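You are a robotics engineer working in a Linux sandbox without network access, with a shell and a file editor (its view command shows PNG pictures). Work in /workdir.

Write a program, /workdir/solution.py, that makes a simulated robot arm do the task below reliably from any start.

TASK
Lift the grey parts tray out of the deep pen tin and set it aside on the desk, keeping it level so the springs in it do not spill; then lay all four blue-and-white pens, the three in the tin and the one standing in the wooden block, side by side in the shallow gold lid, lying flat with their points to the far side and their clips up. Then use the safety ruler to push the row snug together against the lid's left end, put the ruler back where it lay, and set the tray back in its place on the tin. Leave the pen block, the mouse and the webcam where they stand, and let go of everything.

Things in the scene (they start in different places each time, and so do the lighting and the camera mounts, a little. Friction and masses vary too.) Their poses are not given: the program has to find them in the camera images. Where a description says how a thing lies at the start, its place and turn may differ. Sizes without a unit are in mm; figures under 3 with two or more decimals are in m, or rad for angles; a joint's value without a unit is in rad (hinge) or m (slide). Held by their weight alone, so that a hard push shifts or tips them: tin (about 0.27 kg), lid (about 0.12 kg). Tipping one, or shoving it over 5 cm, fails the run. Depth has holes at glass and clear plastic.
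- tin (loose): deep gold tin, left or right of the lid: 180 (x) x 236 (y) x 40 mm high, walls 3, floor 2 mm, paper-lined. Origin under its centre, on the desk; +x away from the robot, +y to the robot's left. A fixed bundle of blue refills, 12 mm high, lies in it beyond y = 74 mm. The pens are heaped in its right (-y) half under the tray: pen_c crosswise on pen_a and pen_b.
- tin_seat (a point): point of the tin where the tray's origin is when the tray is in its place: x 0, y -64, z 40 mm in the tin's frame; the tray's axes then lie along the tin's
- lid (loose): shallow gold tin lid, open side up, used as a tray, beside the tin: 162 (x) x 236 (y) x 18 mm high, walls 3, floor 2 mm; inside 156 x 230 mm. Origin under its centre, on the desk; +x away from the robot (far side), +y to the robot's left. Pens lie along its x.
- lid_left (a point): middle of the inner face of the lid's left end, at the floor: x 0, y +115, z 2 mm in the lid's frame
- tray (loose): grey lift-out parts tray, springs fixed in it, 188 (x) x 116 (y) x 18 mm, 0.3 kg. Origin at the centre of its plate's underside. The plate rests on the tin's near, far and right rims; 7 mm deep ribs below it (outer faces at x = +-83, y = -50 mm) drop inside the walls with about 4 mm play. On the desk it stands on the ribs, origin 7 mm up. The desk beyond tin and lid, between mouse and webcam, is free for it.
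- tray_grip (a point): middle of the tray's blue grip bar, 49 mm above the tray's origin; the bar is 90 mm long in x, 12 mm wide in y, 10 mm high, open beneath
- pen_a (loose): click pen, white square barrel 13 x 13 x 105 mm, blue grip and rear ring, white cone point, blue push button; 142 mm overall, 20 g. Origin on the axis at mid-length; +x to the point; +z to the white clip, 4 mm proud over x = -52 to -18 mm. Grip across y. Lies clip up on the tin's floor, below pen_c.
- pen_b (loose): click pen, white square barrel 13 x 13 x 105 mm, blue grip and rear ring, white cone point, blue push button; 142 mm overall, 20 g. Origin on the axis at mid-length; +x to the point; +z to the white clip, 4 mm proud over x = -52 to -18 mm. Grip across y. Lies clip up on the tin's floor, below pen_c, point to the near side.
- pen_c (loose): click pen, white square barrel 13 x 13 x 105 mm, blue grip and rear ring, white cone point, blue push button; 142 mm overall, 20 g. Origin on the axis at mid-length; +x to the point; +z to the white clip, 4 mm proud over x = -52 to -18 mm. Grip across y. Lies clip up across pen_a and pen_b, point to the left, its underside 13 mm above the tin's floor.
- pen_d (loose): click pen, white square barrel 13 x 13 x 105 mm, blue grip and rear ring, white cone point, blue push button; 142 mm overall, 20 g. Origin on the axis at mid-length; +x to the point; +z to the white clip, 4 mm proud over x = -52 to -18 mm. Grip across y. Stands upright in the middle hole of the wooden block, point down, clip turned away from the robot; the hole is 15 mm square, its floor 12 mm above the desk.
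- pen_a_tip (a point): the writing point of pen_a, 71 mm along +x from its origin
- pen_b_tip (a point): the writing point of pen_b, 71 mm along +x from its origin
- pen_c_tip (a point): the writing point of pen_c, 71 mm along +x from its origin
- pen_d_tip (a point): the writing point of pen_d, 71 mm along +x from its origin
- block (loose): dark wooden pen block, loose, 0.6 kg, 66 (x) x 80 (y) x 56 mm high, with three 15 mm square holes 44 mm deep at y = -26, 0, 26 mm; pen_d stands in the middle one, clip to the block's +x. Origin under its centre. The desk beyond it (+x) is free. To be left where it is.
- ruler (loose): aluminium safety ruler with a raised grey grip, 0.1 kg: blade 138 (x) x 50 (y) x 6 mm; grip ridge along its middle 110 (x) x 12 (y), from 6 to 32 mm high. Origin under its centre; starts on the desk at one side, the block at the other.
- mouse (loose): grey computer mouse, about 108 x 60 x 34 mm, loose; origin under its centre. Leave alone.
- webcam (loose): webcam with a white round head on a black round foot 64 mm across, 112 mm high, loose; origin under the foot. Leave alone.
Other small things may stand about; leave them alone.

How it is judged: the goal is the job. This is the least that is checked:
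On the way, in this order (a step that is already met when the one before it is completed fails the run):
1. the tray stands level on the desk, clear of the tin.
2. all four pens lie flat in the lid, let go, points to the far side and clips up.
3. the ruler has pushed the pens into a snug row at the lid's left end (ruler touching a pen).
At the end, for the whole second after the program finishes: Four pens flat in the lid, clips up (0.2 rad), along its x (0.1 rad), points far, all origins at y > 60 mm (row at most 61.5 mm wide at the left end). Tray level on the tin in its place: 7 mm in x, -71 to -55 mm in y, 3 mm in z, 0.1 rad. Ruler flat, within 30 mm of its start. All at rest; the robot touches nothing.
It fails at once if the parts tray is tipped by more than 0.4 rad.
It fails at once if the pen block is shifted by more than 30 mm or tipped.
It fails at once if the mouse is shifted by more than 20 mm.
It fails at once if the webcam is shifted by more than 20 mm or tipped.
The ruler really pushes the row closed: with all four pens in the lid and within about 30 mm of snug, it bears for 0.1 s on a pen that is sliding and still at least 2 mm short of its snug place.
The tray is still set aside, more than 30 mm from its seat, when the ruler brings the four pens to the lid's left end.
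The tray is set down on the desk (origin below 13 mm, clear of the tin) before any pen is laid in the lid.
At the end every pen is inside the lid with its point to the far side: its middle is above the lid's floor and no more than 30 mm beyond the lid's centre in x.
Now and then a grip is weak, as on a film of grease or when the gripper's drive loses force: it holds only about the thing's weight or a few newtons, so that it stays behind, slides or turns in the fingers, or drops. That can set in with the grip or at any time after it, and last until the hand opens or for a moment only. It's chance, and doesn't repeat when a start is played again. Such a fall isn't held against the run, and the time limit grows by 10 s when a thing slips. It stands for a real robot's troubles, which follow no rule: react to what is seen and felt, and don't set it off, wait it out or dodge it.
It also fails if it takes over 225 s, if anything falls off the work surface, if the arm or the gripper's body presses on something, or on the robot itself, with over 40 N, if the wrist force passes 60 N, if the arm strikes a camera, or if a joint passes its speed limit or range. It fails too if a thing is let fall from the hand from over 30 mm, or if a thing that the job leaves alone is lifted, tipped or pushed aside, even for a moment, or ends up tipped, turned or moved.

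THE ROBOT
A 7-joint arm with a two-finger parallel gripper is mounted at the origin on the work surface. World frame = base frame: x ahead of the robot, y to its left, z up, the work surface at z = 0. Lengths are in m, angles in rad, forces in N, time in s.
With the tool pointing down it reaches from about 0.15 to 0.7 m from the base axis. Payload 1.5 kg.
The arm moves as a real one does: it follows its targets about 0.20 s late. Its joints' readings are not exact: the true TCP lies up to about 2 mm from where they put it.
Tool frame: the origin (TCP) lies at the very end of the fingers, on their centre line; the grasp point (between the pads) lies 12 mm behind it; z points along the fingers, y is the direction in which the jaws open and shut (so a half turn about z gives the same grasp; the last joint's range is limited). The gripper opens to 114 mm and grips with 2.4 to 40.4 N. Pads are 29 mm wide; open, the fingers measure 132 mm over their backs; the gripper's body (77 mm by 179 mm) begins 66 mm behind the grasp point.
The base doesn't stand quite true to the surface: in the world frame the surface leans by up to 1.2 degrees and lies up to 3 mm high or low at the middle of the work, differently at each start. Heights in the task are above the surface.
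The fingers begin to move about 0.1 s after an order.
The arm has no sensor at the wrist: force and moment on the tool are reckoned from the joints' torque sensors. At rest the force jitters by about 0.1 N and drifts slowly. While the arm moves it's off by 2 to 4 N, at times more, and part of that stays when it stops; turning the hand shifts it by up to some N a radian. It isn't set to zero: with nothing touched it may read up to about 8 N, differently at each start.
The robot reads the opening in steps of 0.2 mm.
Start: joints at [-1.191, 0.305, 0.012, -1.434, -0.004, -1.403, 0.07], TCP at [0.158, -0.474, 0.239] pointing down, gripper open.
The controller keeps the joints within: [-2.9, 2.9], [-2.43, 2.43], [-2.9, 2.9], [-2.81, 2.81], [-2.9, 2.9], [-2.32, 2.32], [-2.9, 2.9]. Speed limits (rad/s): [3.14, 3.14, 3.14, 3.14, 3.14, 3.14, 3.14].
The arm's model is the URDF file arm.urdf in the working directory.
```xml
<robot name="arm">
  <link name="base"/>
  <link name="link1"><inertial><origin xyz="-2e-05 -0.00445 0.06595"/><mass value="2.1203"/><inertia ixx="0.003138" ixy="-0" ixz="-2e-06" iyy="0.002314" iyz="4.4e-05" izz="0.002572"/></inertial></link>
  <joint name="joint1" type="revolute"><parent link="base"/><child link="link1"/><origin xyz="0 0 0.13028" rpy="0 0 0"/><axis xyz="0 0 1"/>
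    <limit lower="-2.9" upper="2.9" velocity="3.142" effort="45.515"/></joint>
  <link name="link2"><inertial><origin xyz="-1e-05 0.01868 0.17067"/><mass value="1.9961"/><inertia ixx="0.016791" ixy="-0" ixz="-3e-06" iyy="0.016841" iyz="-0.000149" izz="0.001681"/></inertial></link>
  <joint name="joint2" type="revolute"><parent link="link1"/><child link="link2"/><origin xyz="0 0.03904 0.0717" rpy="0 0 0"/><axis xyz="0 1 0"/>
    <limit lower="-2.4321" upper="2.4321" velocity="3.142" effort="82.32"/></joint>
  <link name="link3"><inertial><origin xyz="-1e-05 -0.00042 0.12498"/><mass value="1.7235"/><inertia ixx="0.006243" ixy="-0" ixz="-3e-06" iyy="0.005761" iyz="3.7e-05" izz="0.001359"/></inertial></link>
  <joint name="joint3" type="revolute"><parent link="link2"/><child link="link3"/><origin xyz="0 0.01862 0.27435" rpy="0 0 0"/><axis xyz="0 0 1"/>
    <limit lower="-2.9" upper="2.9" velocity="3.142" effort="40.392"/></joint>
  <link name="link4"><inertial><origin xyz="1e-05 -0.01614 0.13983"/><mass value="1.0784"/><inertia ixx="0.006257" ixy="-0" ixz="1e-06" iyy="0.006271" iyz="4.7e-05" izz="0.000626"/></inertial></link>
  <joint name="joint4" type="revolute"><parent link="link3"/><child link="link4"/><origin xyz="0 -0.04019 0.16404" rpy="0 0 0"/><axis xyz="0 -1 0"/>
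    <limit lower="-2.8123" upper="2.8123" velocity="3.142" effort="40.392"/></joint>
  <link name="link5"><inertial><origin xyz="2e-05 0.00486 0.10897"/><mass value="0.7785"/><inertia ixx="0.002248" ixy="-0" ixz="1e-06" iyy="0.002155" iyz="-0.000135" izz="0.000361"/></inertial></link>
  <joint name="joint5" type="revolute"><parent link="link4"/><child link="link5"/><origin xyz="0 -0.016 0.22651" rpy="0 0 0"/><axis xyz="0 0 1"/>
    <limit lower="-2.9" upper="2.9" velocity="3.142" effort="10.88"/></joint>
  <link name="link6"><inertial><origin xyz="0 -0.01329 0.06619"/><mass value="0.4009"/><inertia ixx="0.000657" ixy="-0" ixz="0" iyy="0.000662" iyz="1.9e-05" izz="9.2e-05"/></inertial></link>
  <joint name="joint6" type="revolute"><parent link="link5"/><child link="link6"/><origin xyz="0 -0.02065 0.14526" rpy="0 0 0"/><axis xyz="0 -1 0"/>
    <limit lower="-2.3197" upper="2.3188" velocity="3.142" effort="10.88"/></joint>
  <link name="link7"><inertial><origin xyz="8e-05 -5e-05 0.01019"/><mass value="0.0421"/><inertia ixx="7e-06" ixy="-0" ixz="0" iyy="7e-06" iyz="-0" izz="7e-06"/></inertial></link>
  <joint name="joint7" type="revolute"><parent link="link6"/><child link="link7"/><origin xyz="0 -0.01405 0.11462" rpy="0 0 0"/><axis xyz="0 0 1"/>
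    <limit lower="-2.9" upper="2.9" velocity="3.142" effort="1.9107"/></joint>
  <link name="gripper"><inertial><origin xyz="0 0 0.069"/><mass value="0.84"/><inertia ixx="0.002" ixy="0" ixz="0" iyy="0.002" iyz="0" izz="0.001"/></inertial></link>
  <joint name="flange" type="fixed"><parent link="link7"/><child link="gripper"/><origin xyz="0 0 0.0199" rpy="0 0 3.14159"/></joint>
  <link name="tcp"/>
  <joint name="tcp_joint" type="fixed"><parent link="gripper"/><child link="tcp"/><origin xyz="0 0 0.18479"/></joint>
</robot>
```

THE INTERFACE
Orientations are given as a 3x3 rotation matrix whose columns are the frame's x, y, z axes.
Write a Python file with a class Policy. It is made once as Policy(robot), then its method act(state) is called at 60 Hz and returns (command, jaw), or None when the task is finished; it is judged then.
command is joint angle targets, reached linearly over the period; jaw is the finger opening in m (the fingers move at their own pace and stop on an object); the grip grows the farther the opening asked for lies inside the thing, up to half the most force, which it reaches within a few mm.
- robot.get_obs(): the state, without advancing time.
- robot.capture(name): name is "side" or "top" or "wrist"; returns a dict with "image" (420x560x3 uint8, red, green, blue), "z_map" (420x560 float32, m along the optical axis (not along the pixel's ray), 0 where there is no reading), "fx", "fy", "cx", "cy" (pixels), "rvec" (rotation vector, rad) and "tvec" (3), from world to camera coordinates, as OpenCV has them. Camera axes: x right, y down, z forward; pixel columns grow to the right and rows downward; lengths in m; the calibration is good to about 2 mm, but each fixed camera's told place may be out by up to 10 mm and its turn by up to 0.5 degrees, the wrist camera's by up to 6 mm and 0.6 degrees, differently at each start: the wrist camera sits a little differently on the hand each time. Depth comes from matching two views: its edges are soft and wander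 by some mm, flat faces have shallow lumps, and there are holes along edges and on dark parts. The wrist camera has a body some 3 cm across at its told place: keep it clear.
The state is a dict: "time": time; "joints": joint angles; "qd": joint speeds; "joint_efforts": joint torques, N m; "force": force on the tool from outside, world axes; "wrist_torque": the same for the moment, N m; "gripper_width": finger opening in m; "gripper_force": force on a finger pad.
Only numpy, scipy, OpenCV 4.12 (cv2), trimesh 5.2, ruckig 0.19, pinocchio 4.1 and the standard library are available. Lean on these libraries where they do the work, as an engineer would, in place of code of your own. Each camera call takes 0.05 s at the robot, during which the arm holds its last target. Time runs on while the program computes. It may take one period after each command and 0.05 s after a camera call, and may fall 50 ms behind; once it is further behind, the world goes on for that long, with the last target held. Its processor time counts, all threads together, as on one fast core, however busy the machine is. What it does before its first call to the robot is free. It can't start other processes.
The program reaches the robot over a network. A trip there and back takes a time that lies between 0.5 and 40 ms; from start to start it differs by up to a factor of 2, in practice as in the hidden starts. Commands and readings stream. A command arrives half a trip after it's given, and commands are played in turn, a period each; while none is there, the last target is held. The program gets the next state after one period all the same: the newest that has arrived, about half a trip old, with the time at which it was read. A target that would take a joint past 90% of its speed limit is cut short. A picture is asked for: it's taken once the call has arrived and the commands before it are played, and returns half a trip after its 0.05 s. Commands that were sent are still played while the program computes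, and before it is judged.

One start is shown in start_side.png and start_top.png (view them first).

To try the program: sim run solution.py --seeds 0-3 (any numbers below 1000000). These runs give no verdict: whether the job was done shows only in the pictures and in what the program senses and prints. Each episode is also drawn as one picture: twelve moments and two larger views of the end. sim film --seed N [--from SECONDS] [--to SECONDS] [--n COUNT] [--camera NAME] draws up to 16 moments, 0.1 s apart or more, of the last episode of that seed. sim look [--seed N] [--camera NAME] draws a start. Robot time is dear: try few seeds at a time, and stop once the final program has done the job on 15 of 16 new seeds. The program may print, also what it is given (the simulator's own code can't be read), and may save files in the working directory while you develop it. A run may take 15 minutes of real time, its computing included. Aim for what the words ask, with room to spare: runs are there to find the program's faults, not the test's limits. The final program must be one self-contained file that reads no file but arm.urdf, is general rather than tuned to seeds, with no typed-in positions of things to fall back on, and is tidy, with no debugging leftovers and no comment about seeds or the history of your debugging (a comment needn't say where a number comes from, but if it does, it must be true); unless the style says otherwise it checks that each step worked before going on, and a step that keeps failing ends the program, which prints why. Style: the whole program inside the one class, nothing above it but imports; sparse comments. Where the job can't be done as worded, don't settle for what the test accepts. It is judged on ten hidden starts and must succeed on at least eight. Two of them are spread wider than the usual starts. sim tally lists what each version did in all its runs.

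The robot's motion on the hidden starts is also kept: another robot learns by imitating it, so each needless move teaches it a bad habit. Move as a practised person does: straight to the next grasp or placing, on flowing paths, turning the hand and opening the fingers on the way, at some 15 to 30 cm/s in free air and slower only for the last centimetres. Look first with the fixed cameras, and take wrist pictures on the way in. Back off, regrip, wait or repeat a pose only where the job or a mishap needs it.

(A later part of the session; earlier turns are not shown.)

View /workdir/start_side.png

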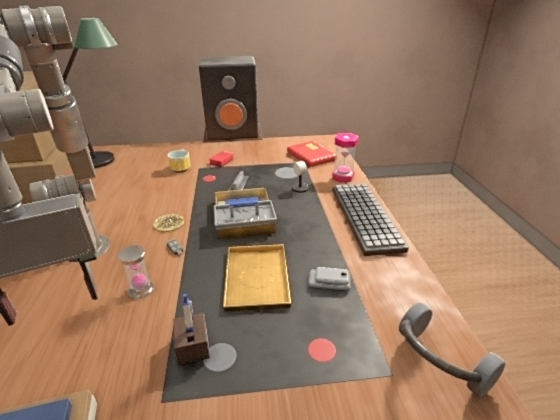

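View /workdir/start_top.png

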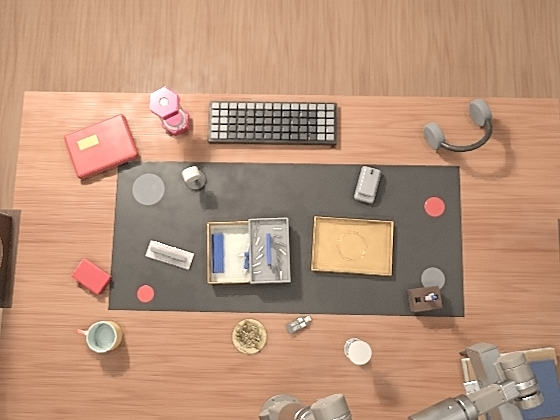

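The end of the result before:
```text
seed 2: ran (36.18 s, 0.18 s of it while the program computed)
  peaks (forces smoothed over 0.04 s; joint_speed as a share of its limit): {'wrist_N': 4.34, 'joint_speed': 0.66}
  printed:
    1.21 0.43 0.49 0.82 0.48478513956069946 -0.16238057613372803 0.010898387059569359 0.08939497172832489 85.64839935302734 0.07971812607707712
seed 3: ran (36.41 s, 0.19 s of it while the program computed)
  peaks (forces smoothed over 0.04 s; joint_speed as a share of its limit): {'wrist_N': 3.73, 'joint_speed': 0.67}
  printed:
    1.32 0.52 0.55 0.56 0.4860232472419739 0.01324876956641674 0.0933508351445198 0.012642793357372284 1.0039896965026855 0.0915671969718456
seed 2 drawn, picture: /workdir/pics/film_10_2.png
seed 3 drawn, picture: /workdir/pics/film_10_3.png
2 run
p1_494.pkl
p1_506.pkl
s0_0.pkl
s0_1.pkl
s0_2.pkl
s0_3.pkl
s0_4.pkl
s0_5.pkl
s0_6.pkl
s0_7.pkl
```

```bash
cd /workdir; cat > an5.py <<'E'
import pickle,cv2,numpy as np,sys
for n,f in (('m.png','d/p1_494.pkl'),('m2.png','d/p1_506.pkl')):
    d=pickle.load(open(f,'rb'));ims=[]
    for tag,c,st in d['shots']:
        if tag in('start','tray4','tray6'):continue
        im=c['image'][...,::-1].copy();cv2.putText(im,tag,(5,20),0,.7,(0,255,0),2);ims.append(im)
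    cv2.imwrite(n,np.vstack([np.hstack(ims[i:i+4]) for i in range(0,16,4)]))
E
python3 an5.py
```

View /workdir/m.png

View /workdir/m2.png

View /workdir/pics/film_10_2.png

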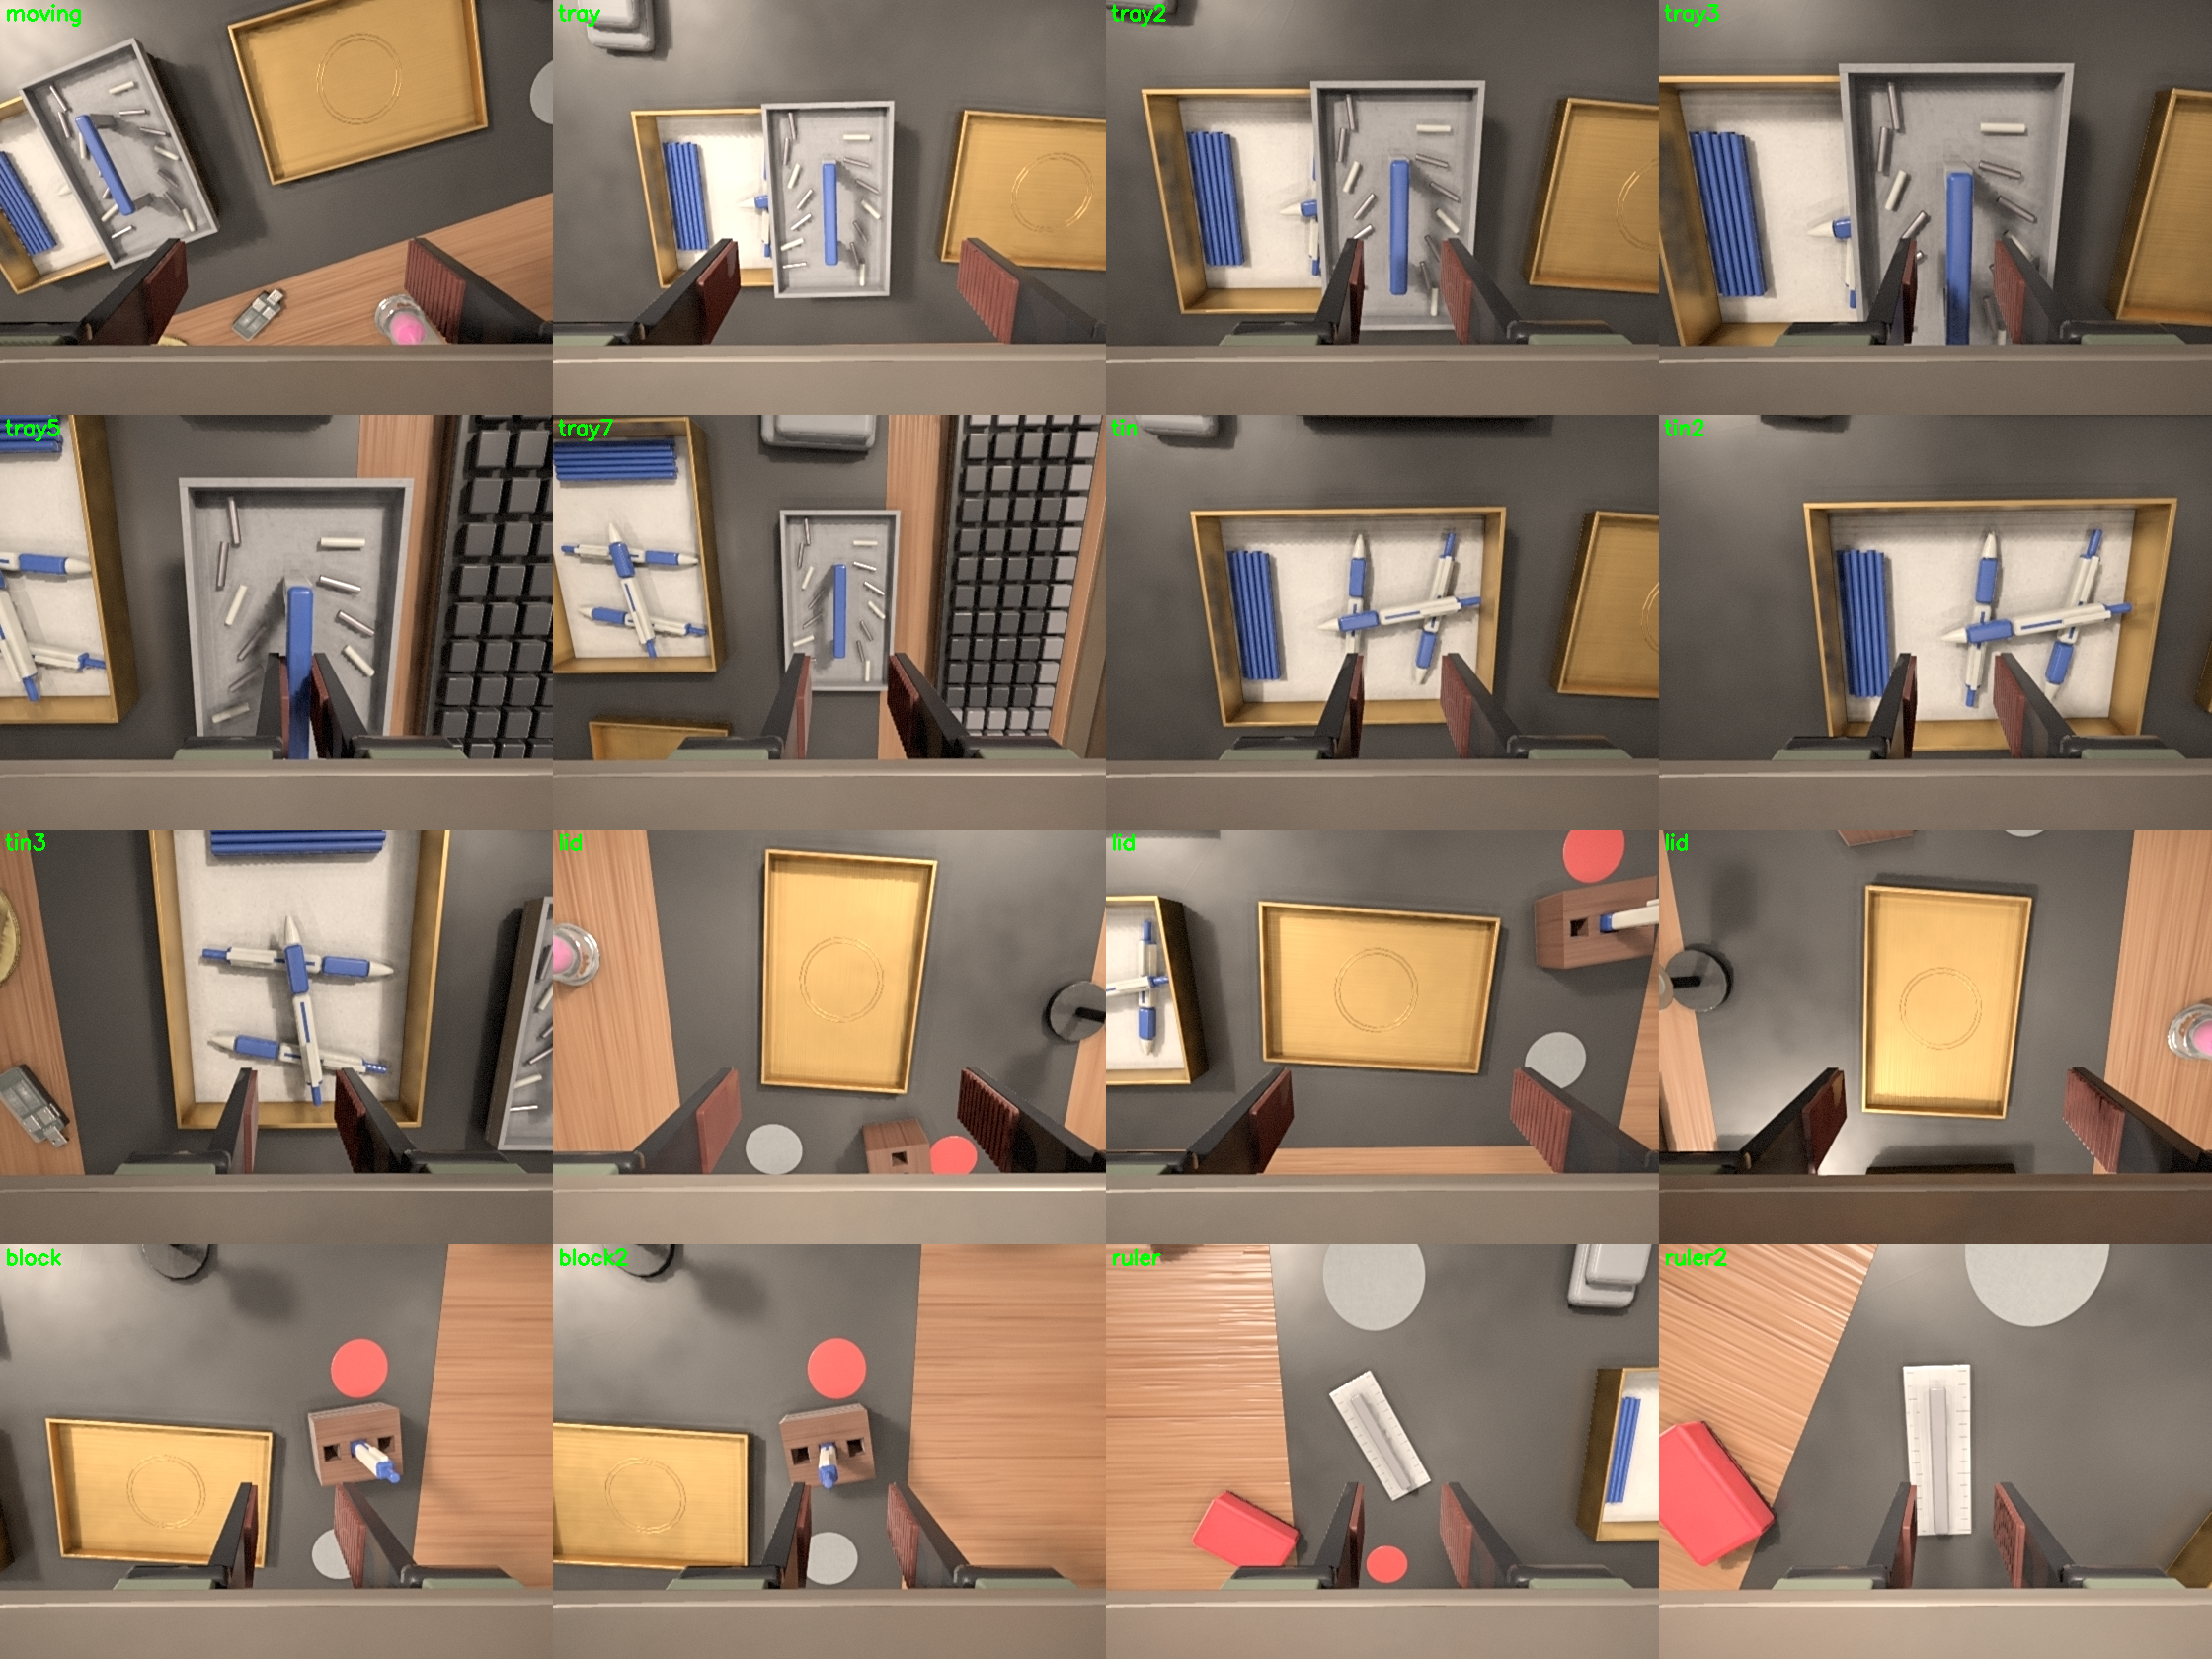

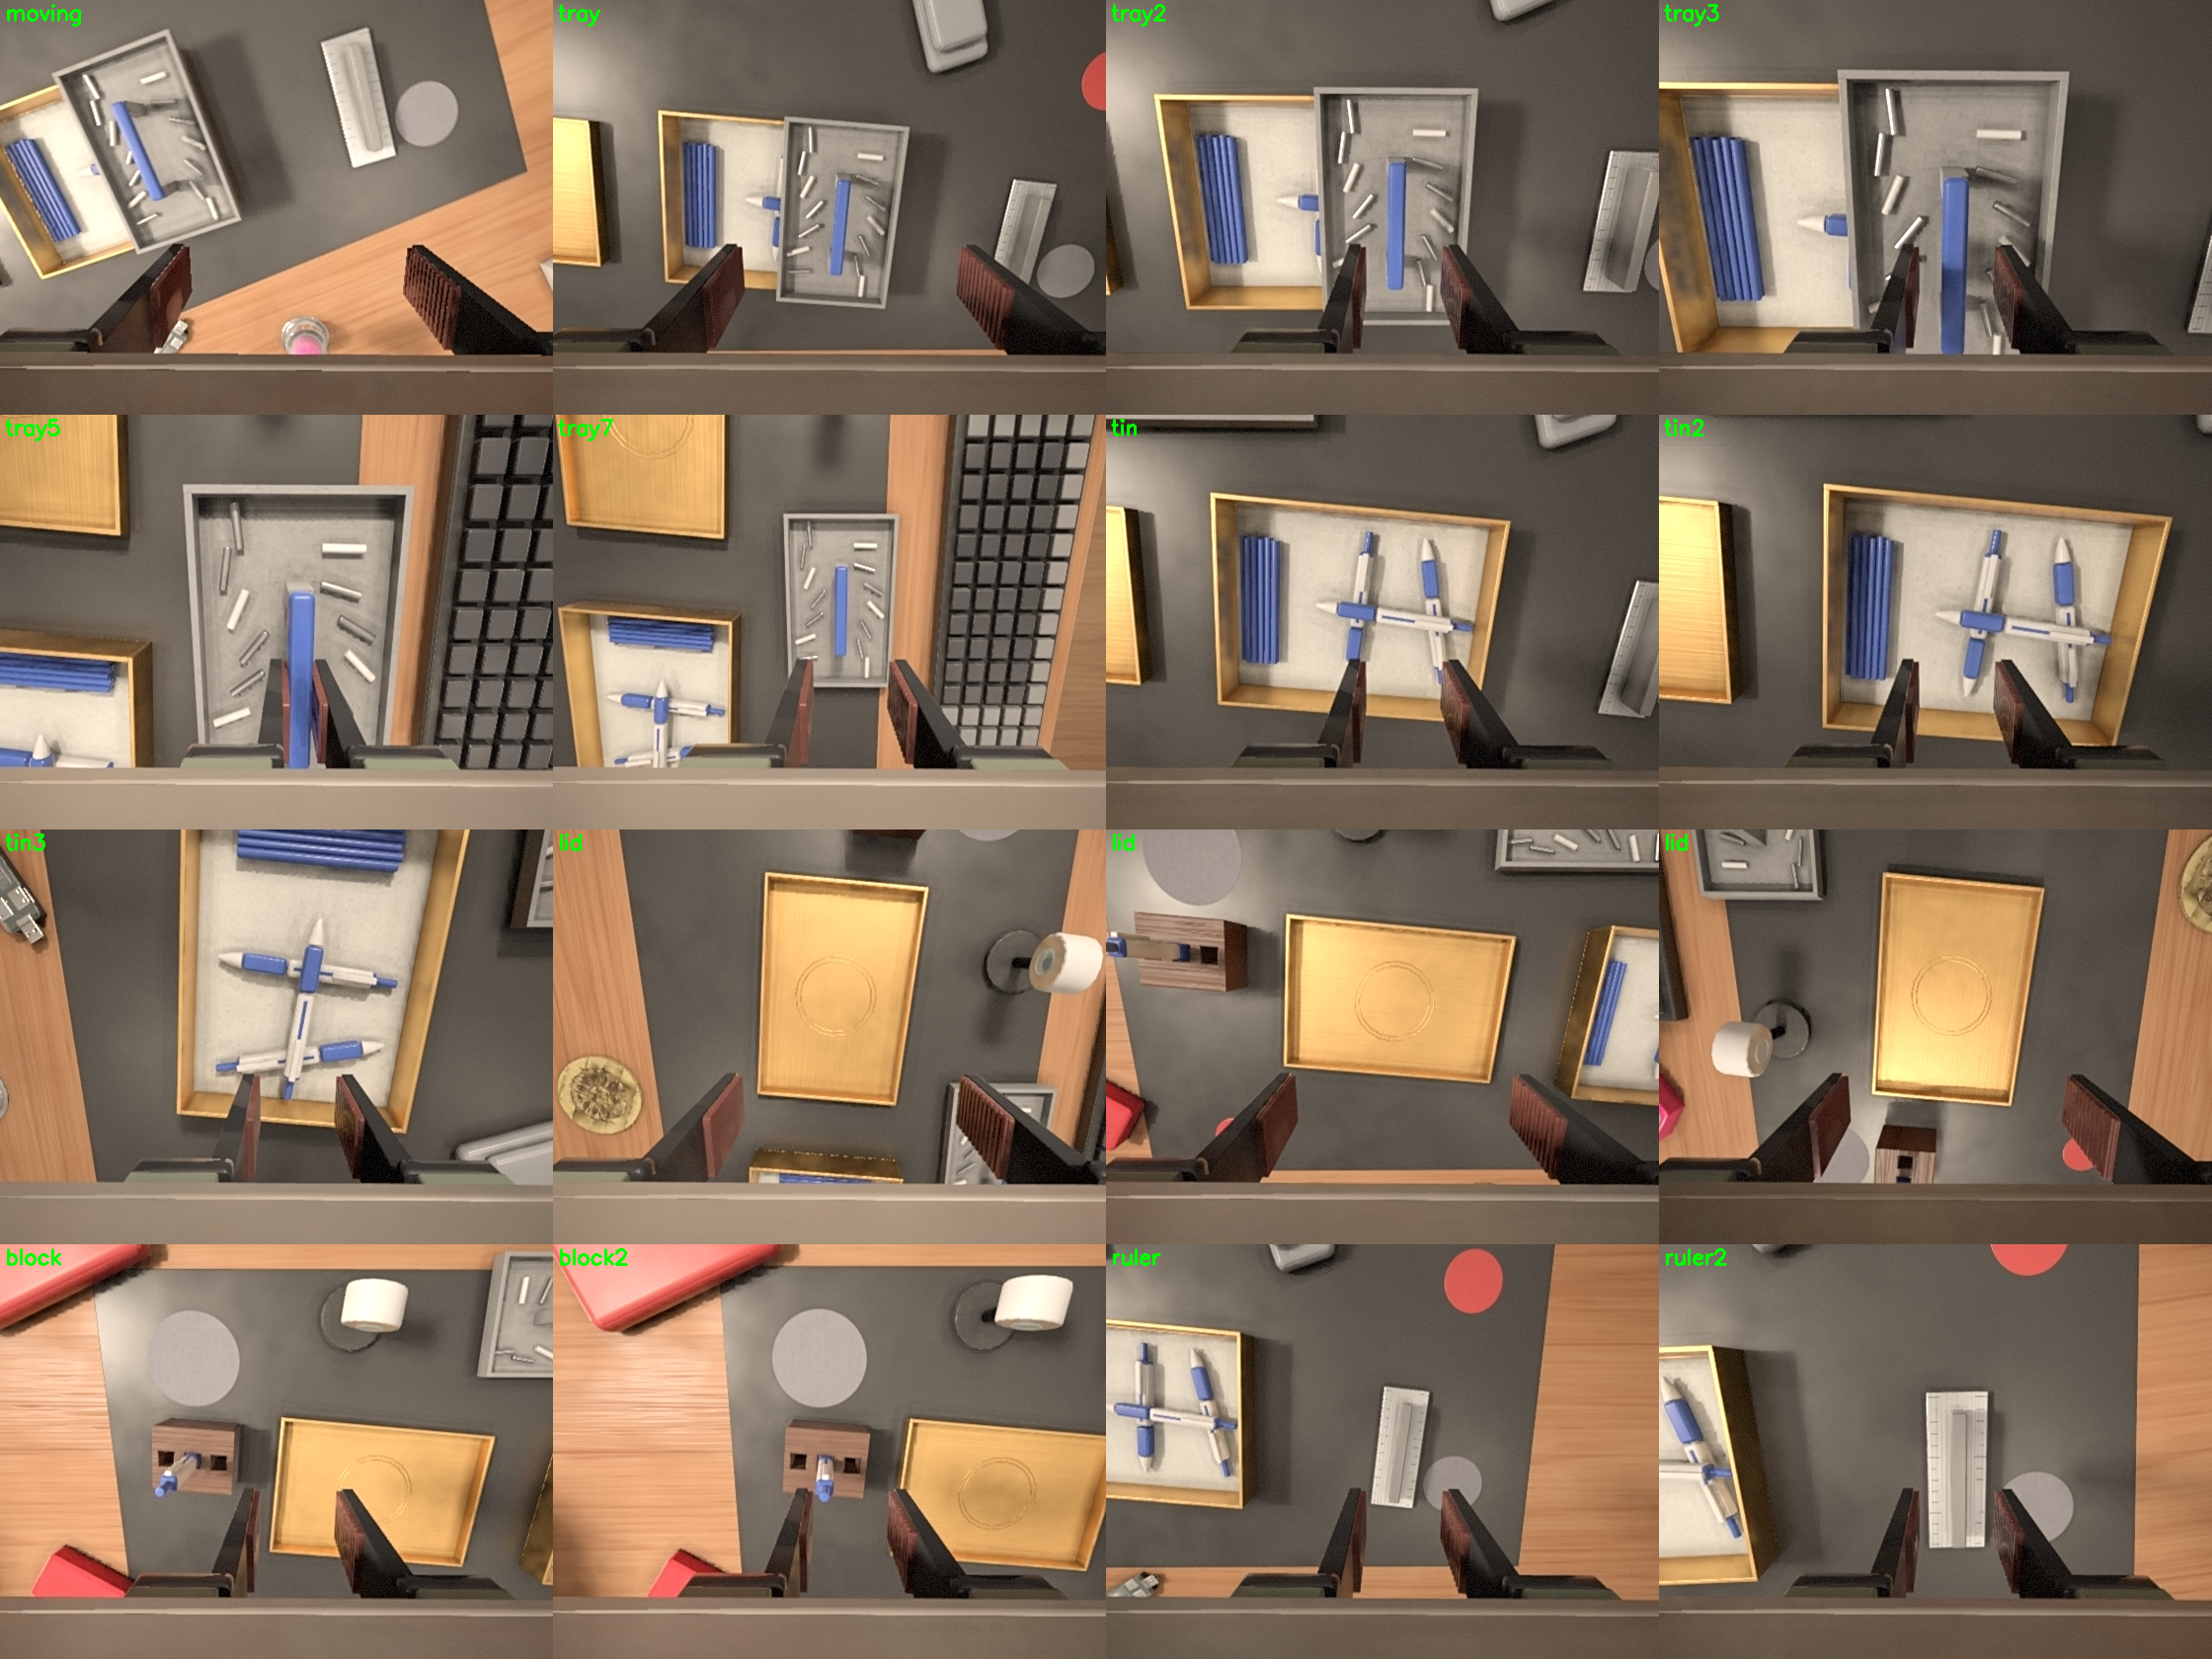

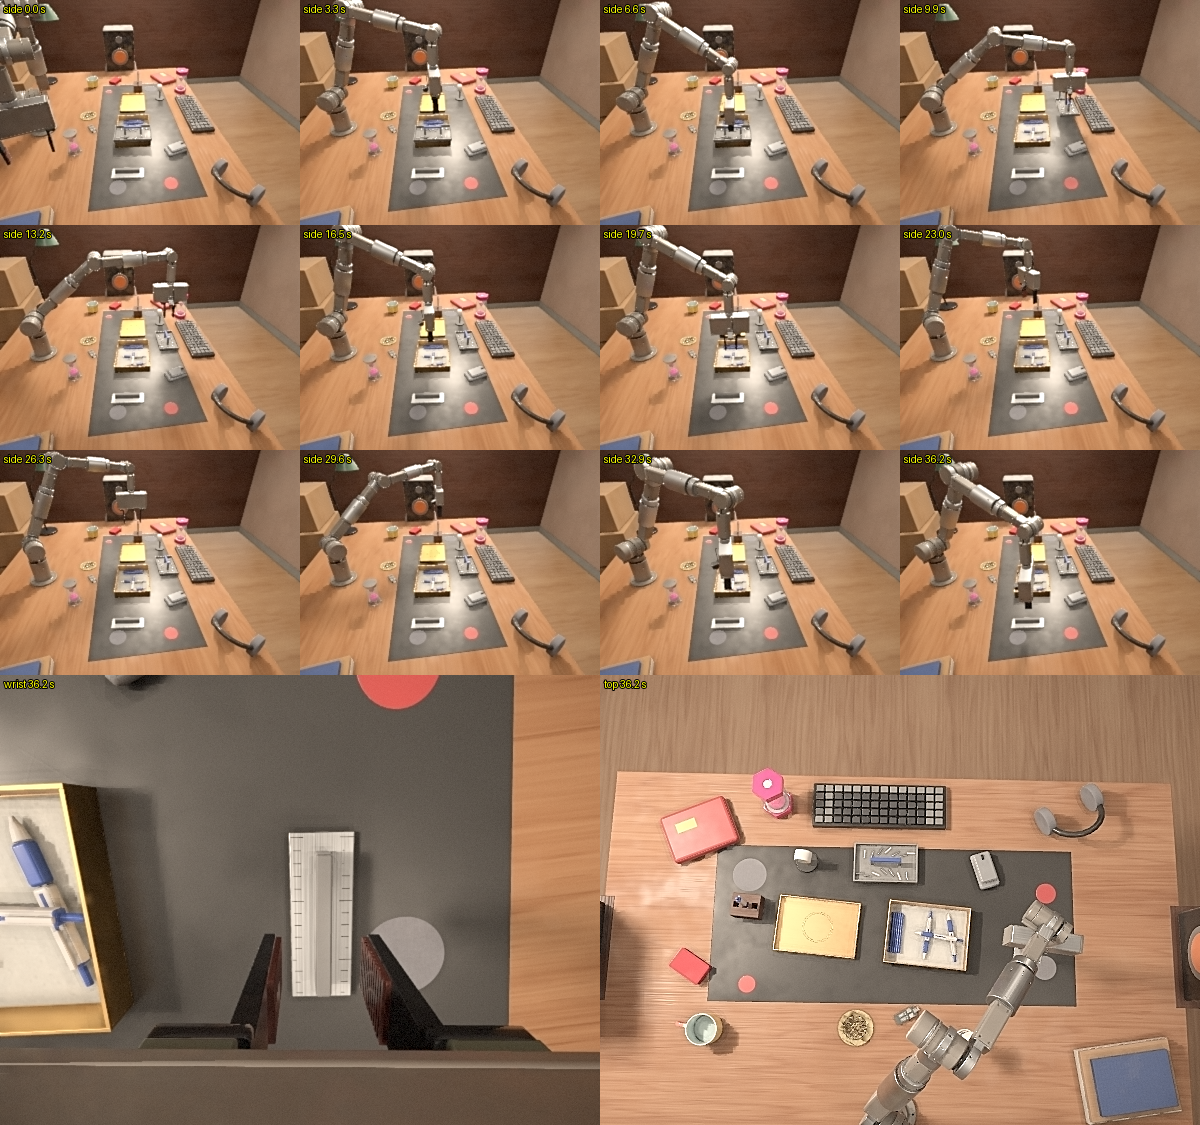

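```bash
cd /workdir; cat > an6.py <<'E'
import pickle
exec(open('core.py').read())
Policy.run=lambda s:None
np.set_printoptions(precision=2,suppress=True,linewidth=170)
d=pickle.load(open('d/p1_494.pkl','rb'))
p=Policy(None)
L=d['log']
t=np.array([l[0]['time'] for l in L]);Q=np.array([l[0]['joints'] for l in L]);C=np.array([l[1] for l in L])
X=np.array([p.fk(q).translation for q in Q]);Xc=np.array([p.fk(q).translation for q in C])
for i in list(range(300,560,6))+list(range(700,800,6)):
    s=L[i][0];print('%.2f'%t[i],(Xc[i]*1000).round(1),(X[i]-Xc[i])*1000,s['force'],'%.1f %.1f %.0f'%(s['gripper_width']*1000,s['gripper_force'],L[i][2]*1000))
for tag,c,st in d['shots']:
    i=np.searchsorted(t,st['time'])-1;print(tag,(X[i]-Xc[i])*1000,(Q[i]-C[i])*1000,st['force'], np.diff(t[i:i+5]))
c=[s for s in d['shots'] if s[0]=='tin2'][0][1]
a=cv2.resize(c['image'][100:310,260:500,::-1],None,fx=4,fy=4,interpolation=cv2.INTER_CUBIC)
class R: capture=staticmethod(lambda n:c)
p.robot=R;P=p.cloud(p.look(''),1)[100:310,260:500,2];P=np.nan_to_num(P-np.nanmedian(P),nan=-1)
b=cv2.resize(cv2.applyColorMap(np.clip((P+.005)/.04*255,0,255).astype('u1'),cv2.COLORMAP_TURBO),None,fx=4,fy=4)
cv2.imwrite('m.png',np.hstack([a,b]))
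E
python3 an6.py
```

View /workdir/m.png

```text
5.65 [486.   13.2  74.5] [ 0.3  -0.02 29.07] [0.83 0.73 0.05] 40.1 0.0 40
5.75 [486.   13.2  70.3] [-0.02 -0.04 19.31] [ 0.52 -0.27  0.63] 40.1 0.0 40
5.85 [486.   13.2  70.1] [-0.37 -0.13  9.07] [-0.26 -0.25 -0.61] 40.1 0.0 40
5.95 [486.   13.2  70.1] [-0.25 -0.11  3.74] [ 0.36 -0.08 -0.96] 40.1 0.0 40
6.05 [486.   13.2  70.1] [ 0.03 -0.09  1.58] [-0.1   1.52  0.34] 40.1 0.0 40
6.15 [486.   13.2  70.1] [ 0.08 -0.08  0.76] [0.07 1.84 0.73] 40.1 0.0 40
6.25 [486.   13.2  70.1] [ 0.15 -0.06  0.45] [0.15 1.31 1.21] 40.1 0.0 40
6.35 [486.   13.2  70.1] [ 0.11 -0.07  0.24] [0.31 1.51 1.02] 40.1 0.0 40
6.53 [486.   13.2  70.1] [ 0.07 -0.07  0.11] [0.26 1.55 1.45] 40.1 0.0 0
6.62 [486.   13.2  70.1] [-0.01 -0.03  0.06] [0.4  1.88 1.72] 39.9 0.0 0
6.72 [486.   13.2  70.1] [0.02 0.03 0.04] [0.43 1.84 1.89] 32.2 0.0 0
6.83 [486.   13.2  70.1] [ 0.02 -0.04  0.01] [0.16 1.69 1.79] 21.3 0.0 0
6.92 [486.   13.2  70.1] [-0.02 -0.25  0.01] [-0.42  1.36  1.34] 11.9 20.2 0
7.03 [486.   13.2  70.1] [ 0.   -0.26  0.03] [-0.61  0.58  1.81] 11.9 20.2 0
7.12 [486.   13.2  70.1] [ 0.01 -0.24  0.03] [-0.56  0.77  2.1 ] 11.9 20.2 0
7.22 [486.   13.2  70.1] [ 0.03 -0.22  0.06] [-0.32  0.86  2.23] 11.9 20.2 0
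7.33 [486.   13.2  70.1] [ 0.02 -0.22 -0.01] [-0.38  0.67  2.16] 11.9 20.2 0
7.42 [486.   13.2  72.4] [ 0.01 -0.23 -2.33] [-0.57  0.7   2.22] 11.9 20.2 0
7.53 [486.   13.2  80.5] [ -0.01  -0.23 -10.41] [-0.04  0.62  1.66] 11.9 20.2 0
7.62 [486.   13.2  90.1] [ -2.44  -0.29 -19.71] [ 0.35  0.52 -1.76] 11.9 20.2 0
7.72 [486.   13.2  95.5] [ -4.13  -0.43 -19.64] [ 0.01 -0.57 -3.5 ] 11.9 20.2 0
7.83 [486.   13.2  96.1] [ -2.38  -0.11 -11.61] [ 0.48  0.05 -3.05] 11.9 20.2 0
7.92 [486.   13.2  96.1] [-1.08  0.29 -5.34] [ 0.53 -0.29 -2.53] 11.9 20.2 0
8.03 [486.   13.2  96.1] [-0.76  0.35 -2.49] [ 0.06  0.26 -2.12] 11.9 20.2 0
8.12 [486.   13.2  96.1] [-0.59  0.45 -1.22] [-0.63 -0.2  -2.87] 11.9 20.2 0
8.22 [486.   13.2  96.1] [-0.4   0.27 -0.62] [-0.26 -0.49 -3.93] 11.9 20.2 0
8.32 [486.   13.2  96.1] [-0.3   0.37 -0.35] [-0.21 -0.49 -3.76] 11.9 20.2 0
8.43 [486.   13.2  96.1] [-0.21  0.3  -0.2 ] [-0.03 -0.7  -3.63] 11.9 20.2 0
8.61 [487.   13.3  96.1] [-1.05  0.25 -0.08] [-0.09 -0.33 -4.19] 11.9 20.2 0
8.71 [493.6  13.5  96.2] [-7.48  0.04  0.04] [-0.57  0.19 -3.79] 11.9 20.2 0
8.81 [508.7  13.9  96.5] [-21.13  -0.26   1.82] [-0.32  0.27 -2.8 ] 11.9 20.2 0
8.91 [531.9  14.6  96.9] [-37.25  -0.41   2.45] [-2.06  0.29 -2.64] 11.9 20.2 0
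9.01 [558.6  15.4  97.3] [-49.47  -0.66   2.8 ] [-0.57 -0.45 -2.7 ] 11.9 20.2 0
9.11 [585.5  16.2  97.8] [-55.44  -0.67   3.02] [-0.3  -0.09 -3.31] 11.9 20.2 0
9.21 [612.4  17.1  98.3] [-57.85  -0.59   3.21] [-1.31 -0.66 -3.03] 11.9 20.2 0
9.31 [639.4  17.9  98.8] [-58.67  -0.55   3.33] [-0.26  0.19 -3.21] 11.9 20.2 0
9.41 [666.   18.7  99.3] [-58.04  -0.43   3.38] [ 0.11 -0.83 -3.5 ] 11.9 20.2 0
9.51 [688.7  19.4  99.7] [-52.43  -0.07   3.63] [ 1.06 -0.44 -3.77] 11.9 20.2 0
9.61 [703.2  19.8  99.9] [-41.32   0.28   3.86] [ 0.23 -1.4  -3.04] 11.9 20.2 0
9.71 [709.2  20.  100. ] [-26.03   0.74   3.73] [-0.04 -1.57 -2.03] 11.9 20.2 0
9.81 [710.  20. 100.] [-12.52   1.14   3.45] [ 0.57 -0.34 -3.72] 11.9 20.2 0
9.91 [710.  20. 100.] [-5.1   1.34  3.34] [-0.49 -1.21 -2.84] 11.9 20.2 0
10.01 [710.  20. 100.] [-1.86  1.35  3.34] [-0.16 -0.44 -1.77] 11.9 20.2 0
10.11 [710.  20. 100.] [-0.65  1.15  2.57] [-0.23 -0.08 -3.11] 11.9 20.2 0
12.63 [710.   20.   48.2] [ 0.1  -0.34 -6.06] [-0.5  -0.64 -0.6 ] 40.1 0.0 40
12.73 [710.   20.   62.4] [ -1.04  -0.41 -20.25] [-0.7  -1.34 -0.31] 40.1 0.0 40
12.83 [710.   20.   85.3] [ -3.3   -0.5  -40.97] [-1.21 -0.61 -0.43] 40.1 0.0 40
12.93 [710.   20.  112.8] [ -2.98  -0.41 -55.61] [-0.15 -0.38 -1.42] 40.1 0.0 40
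13.03 [710.   20.  140.8] [ -1.77  -0.37 -62.16] [-0.63 -0.43 -1.24] 40.1 0.0 40
13.13 [710.   20.  167.5] [ -0.93  -0.37 -63.64] [-0.74 -1.35 -0.78] 40.1 0.0 40
13.23 [710.   20.  187.7] [ -0.22  -0.22 -57.19] [-0.53 -1.64 -0.38] 40.1 0.0 40
13.33 [710.  20. 199.] [  0.3   -0.28 -43.35] [-0.64 -0.11 -1.13] 40.1 0.0 40
13.43 [710.   20.  202.3] [  0.32  -0.24 -26.61] [-0.18 -1.19  1.14] 40.1 0.0 40
13.53 [710.   20.  202.5] [  0.21  -0.25 -13.01] [ 0.09  0.09 -0.21] 40.1 0.0 40
13.63 [710.   20.  202.5] [-0.09 -0.21 -5.85] [ 0.65 -0.22 -0.07] 40.1 0.0 40
13.73 [710.   20.  202.5] [-0.24 -0.26 -2.72] [-0.71 -1.19 -0.48] 40.1 0.0 40
13.83 [710.   20.  202.5] [-0.23 -0.22 -1.3 ] [-0.45 -0.82  0.66] 40.1 0.0 40
13.93 [710.   20.  202.5] [-0.19 -0.21 -0.67] [-0.66 -0.37  0.37] 40.1 0.0 40
14.03 [710.   20.  202.5] [-0.14 -0.19 -0.39] [-0.69 -0.34  0.26] 40.1 0.0 40
14.21 [710.   20.  202.5] [-0.02 -0.2  -0.18] [-0.67  0.02  0.33] 40.1 0.0 40
14.31 [707.7  20.2 201.8] [ 2.18 -0.41  0.51] [-0.71  0.   -0.08] 40.1 0.0 40
start [0.11 0.25 0.43] [ 0.28 -0.25 -0.13  0.72 -0.   -0.26 -0.84] [1.11 0.76 1.6 ] []
moving [-36.07 -48.43   4.92] [-130.34  -55.31    4.89  -52.68   -0.54   -1.31    4.47] [-0.44 -0.15  0.26] [0.02 0.09 0.02 0.02]
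tray [-0.19 -0.31 -0.03] [-0.54 -0.27 -0.16 -0.45  0.15  0.04  0.12] [-0.69 -0.89  0.2 ] [0.02 0.17 0.02 0.02]
tray2 [ 0.16 -0.1   0.25] [-0.07 -0.25 -0.06  0.38 -0.18 -0.14 -0.1 ] [-0.64  1.14  0.37] [0.02 0.09 0.02 0.02]
tray3 [ 0.12 -0.07  0.2 ] [ 0.01 -0.27 -0.    0.2  -0.32 -0.1   0.02] [0.33 1.44 1.2 ] [0.02 0.09 0.02 0.02]
tray4 [-0.2   0.3  -0.23] [ 0.53  0.23  0.01 -0.34  0.18  0.04  0.26] [-0.03 -0.7  -3.63] [0.02 0.1  0.02 0.02]
tray5 [-0.06  0.41  0.47] [ 0.21 -1.03  0.49 -0.59  0.02  0.18 -0.58] [-0.9  -0.93 -3.62] [0.02 0.09 0.02 0.02]
tray6 [ 0.57 -0.14  1.2 ] [ 0.1  -1.14 -0.19  1.   -0.46 -0.12  4.14] [-1.6  -0.28 -1.38] [0.02 0.1  0.02 0.02]
tray7 [-0.14 -0.13 -0.31] [-0.02  0.13 -0.29 -0.65  0.08  0.16 -0.09] [-0.72 -0.09  0.21] [0.02 0.09 0.02 0.02]
tin [ 0.82 -0.46  0.17] [-0.41  0.38 -0.76  0.98 -0.06  1.16 -0.51] [ 0.77 -0.87  0.17] [0.02 0.09 0.02 0.02]
tin2 [ 0.08 -0.21  0.09] [-0.62 -0.13  0.16  0.08  0.04 -0.09 -0.06] [0.68 1.24 1.17] [0.02 0.1  0.02 0.02]
tin3 [-0.13 -0.65 -0.32] [-0.15  0.75 -0.94 -0.   -0.39 -0.11 -0.53] [-0.74 -1.46  0.33] [0.02 0.09 0.02 0.02]
lid [ 0.73  1.55 -0.08] [ 2.61 -0.17  0.52 -0.43 -0.04  0.01 -0.75] [ 0.22 -0.62  1.09] [0.02 0.09 0.02 0.02]
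lid [ 0.21 -0.24 -0.09] [-0.34  0.77 -0.02  0.87  0.17 -0.16  0.74] [ 0.05  0.3  -0.23] [0.02 0.09 0.02 0.02]
lid [-0.27  0.04  0.13] [-0.05 -0.8  -0.1  -0.84  0.06  0.26 -0.39] [ 0.52 -0.44  0.36] [0.02 0.09 0.02 0.02]
block [0.33 0.49 0.12] [ 1.36 -0.26 -0.18 -0.24 -0.72  0.22 -0.8 ] [-0.32 -0.77 -0.9 ] [0.02 0.1  0.02 0.02]
block2 [0.52 0.61 0.21] [ 1.16 -0.39 -0.31 -0.22  0.33  0.3   0.04] [-0.3   0.69 -0.1 ] [0.02 0.09 0.02 0.02]
ruler [ 2.29 -3.04  0.16] [-4.67 -0.34 -0.52 -0.39 -1.51 -0.05  1.05] [-0.29 -0.52 -0.33] [0.02 0.09 0.02 0.02]
ruler2 [0.11 0.25 0.43] [ 0.28 -0.25 -0.13  0.72 -0.   -0.26 -0.84] [ 0.63 -0.31 -0.17] []
```

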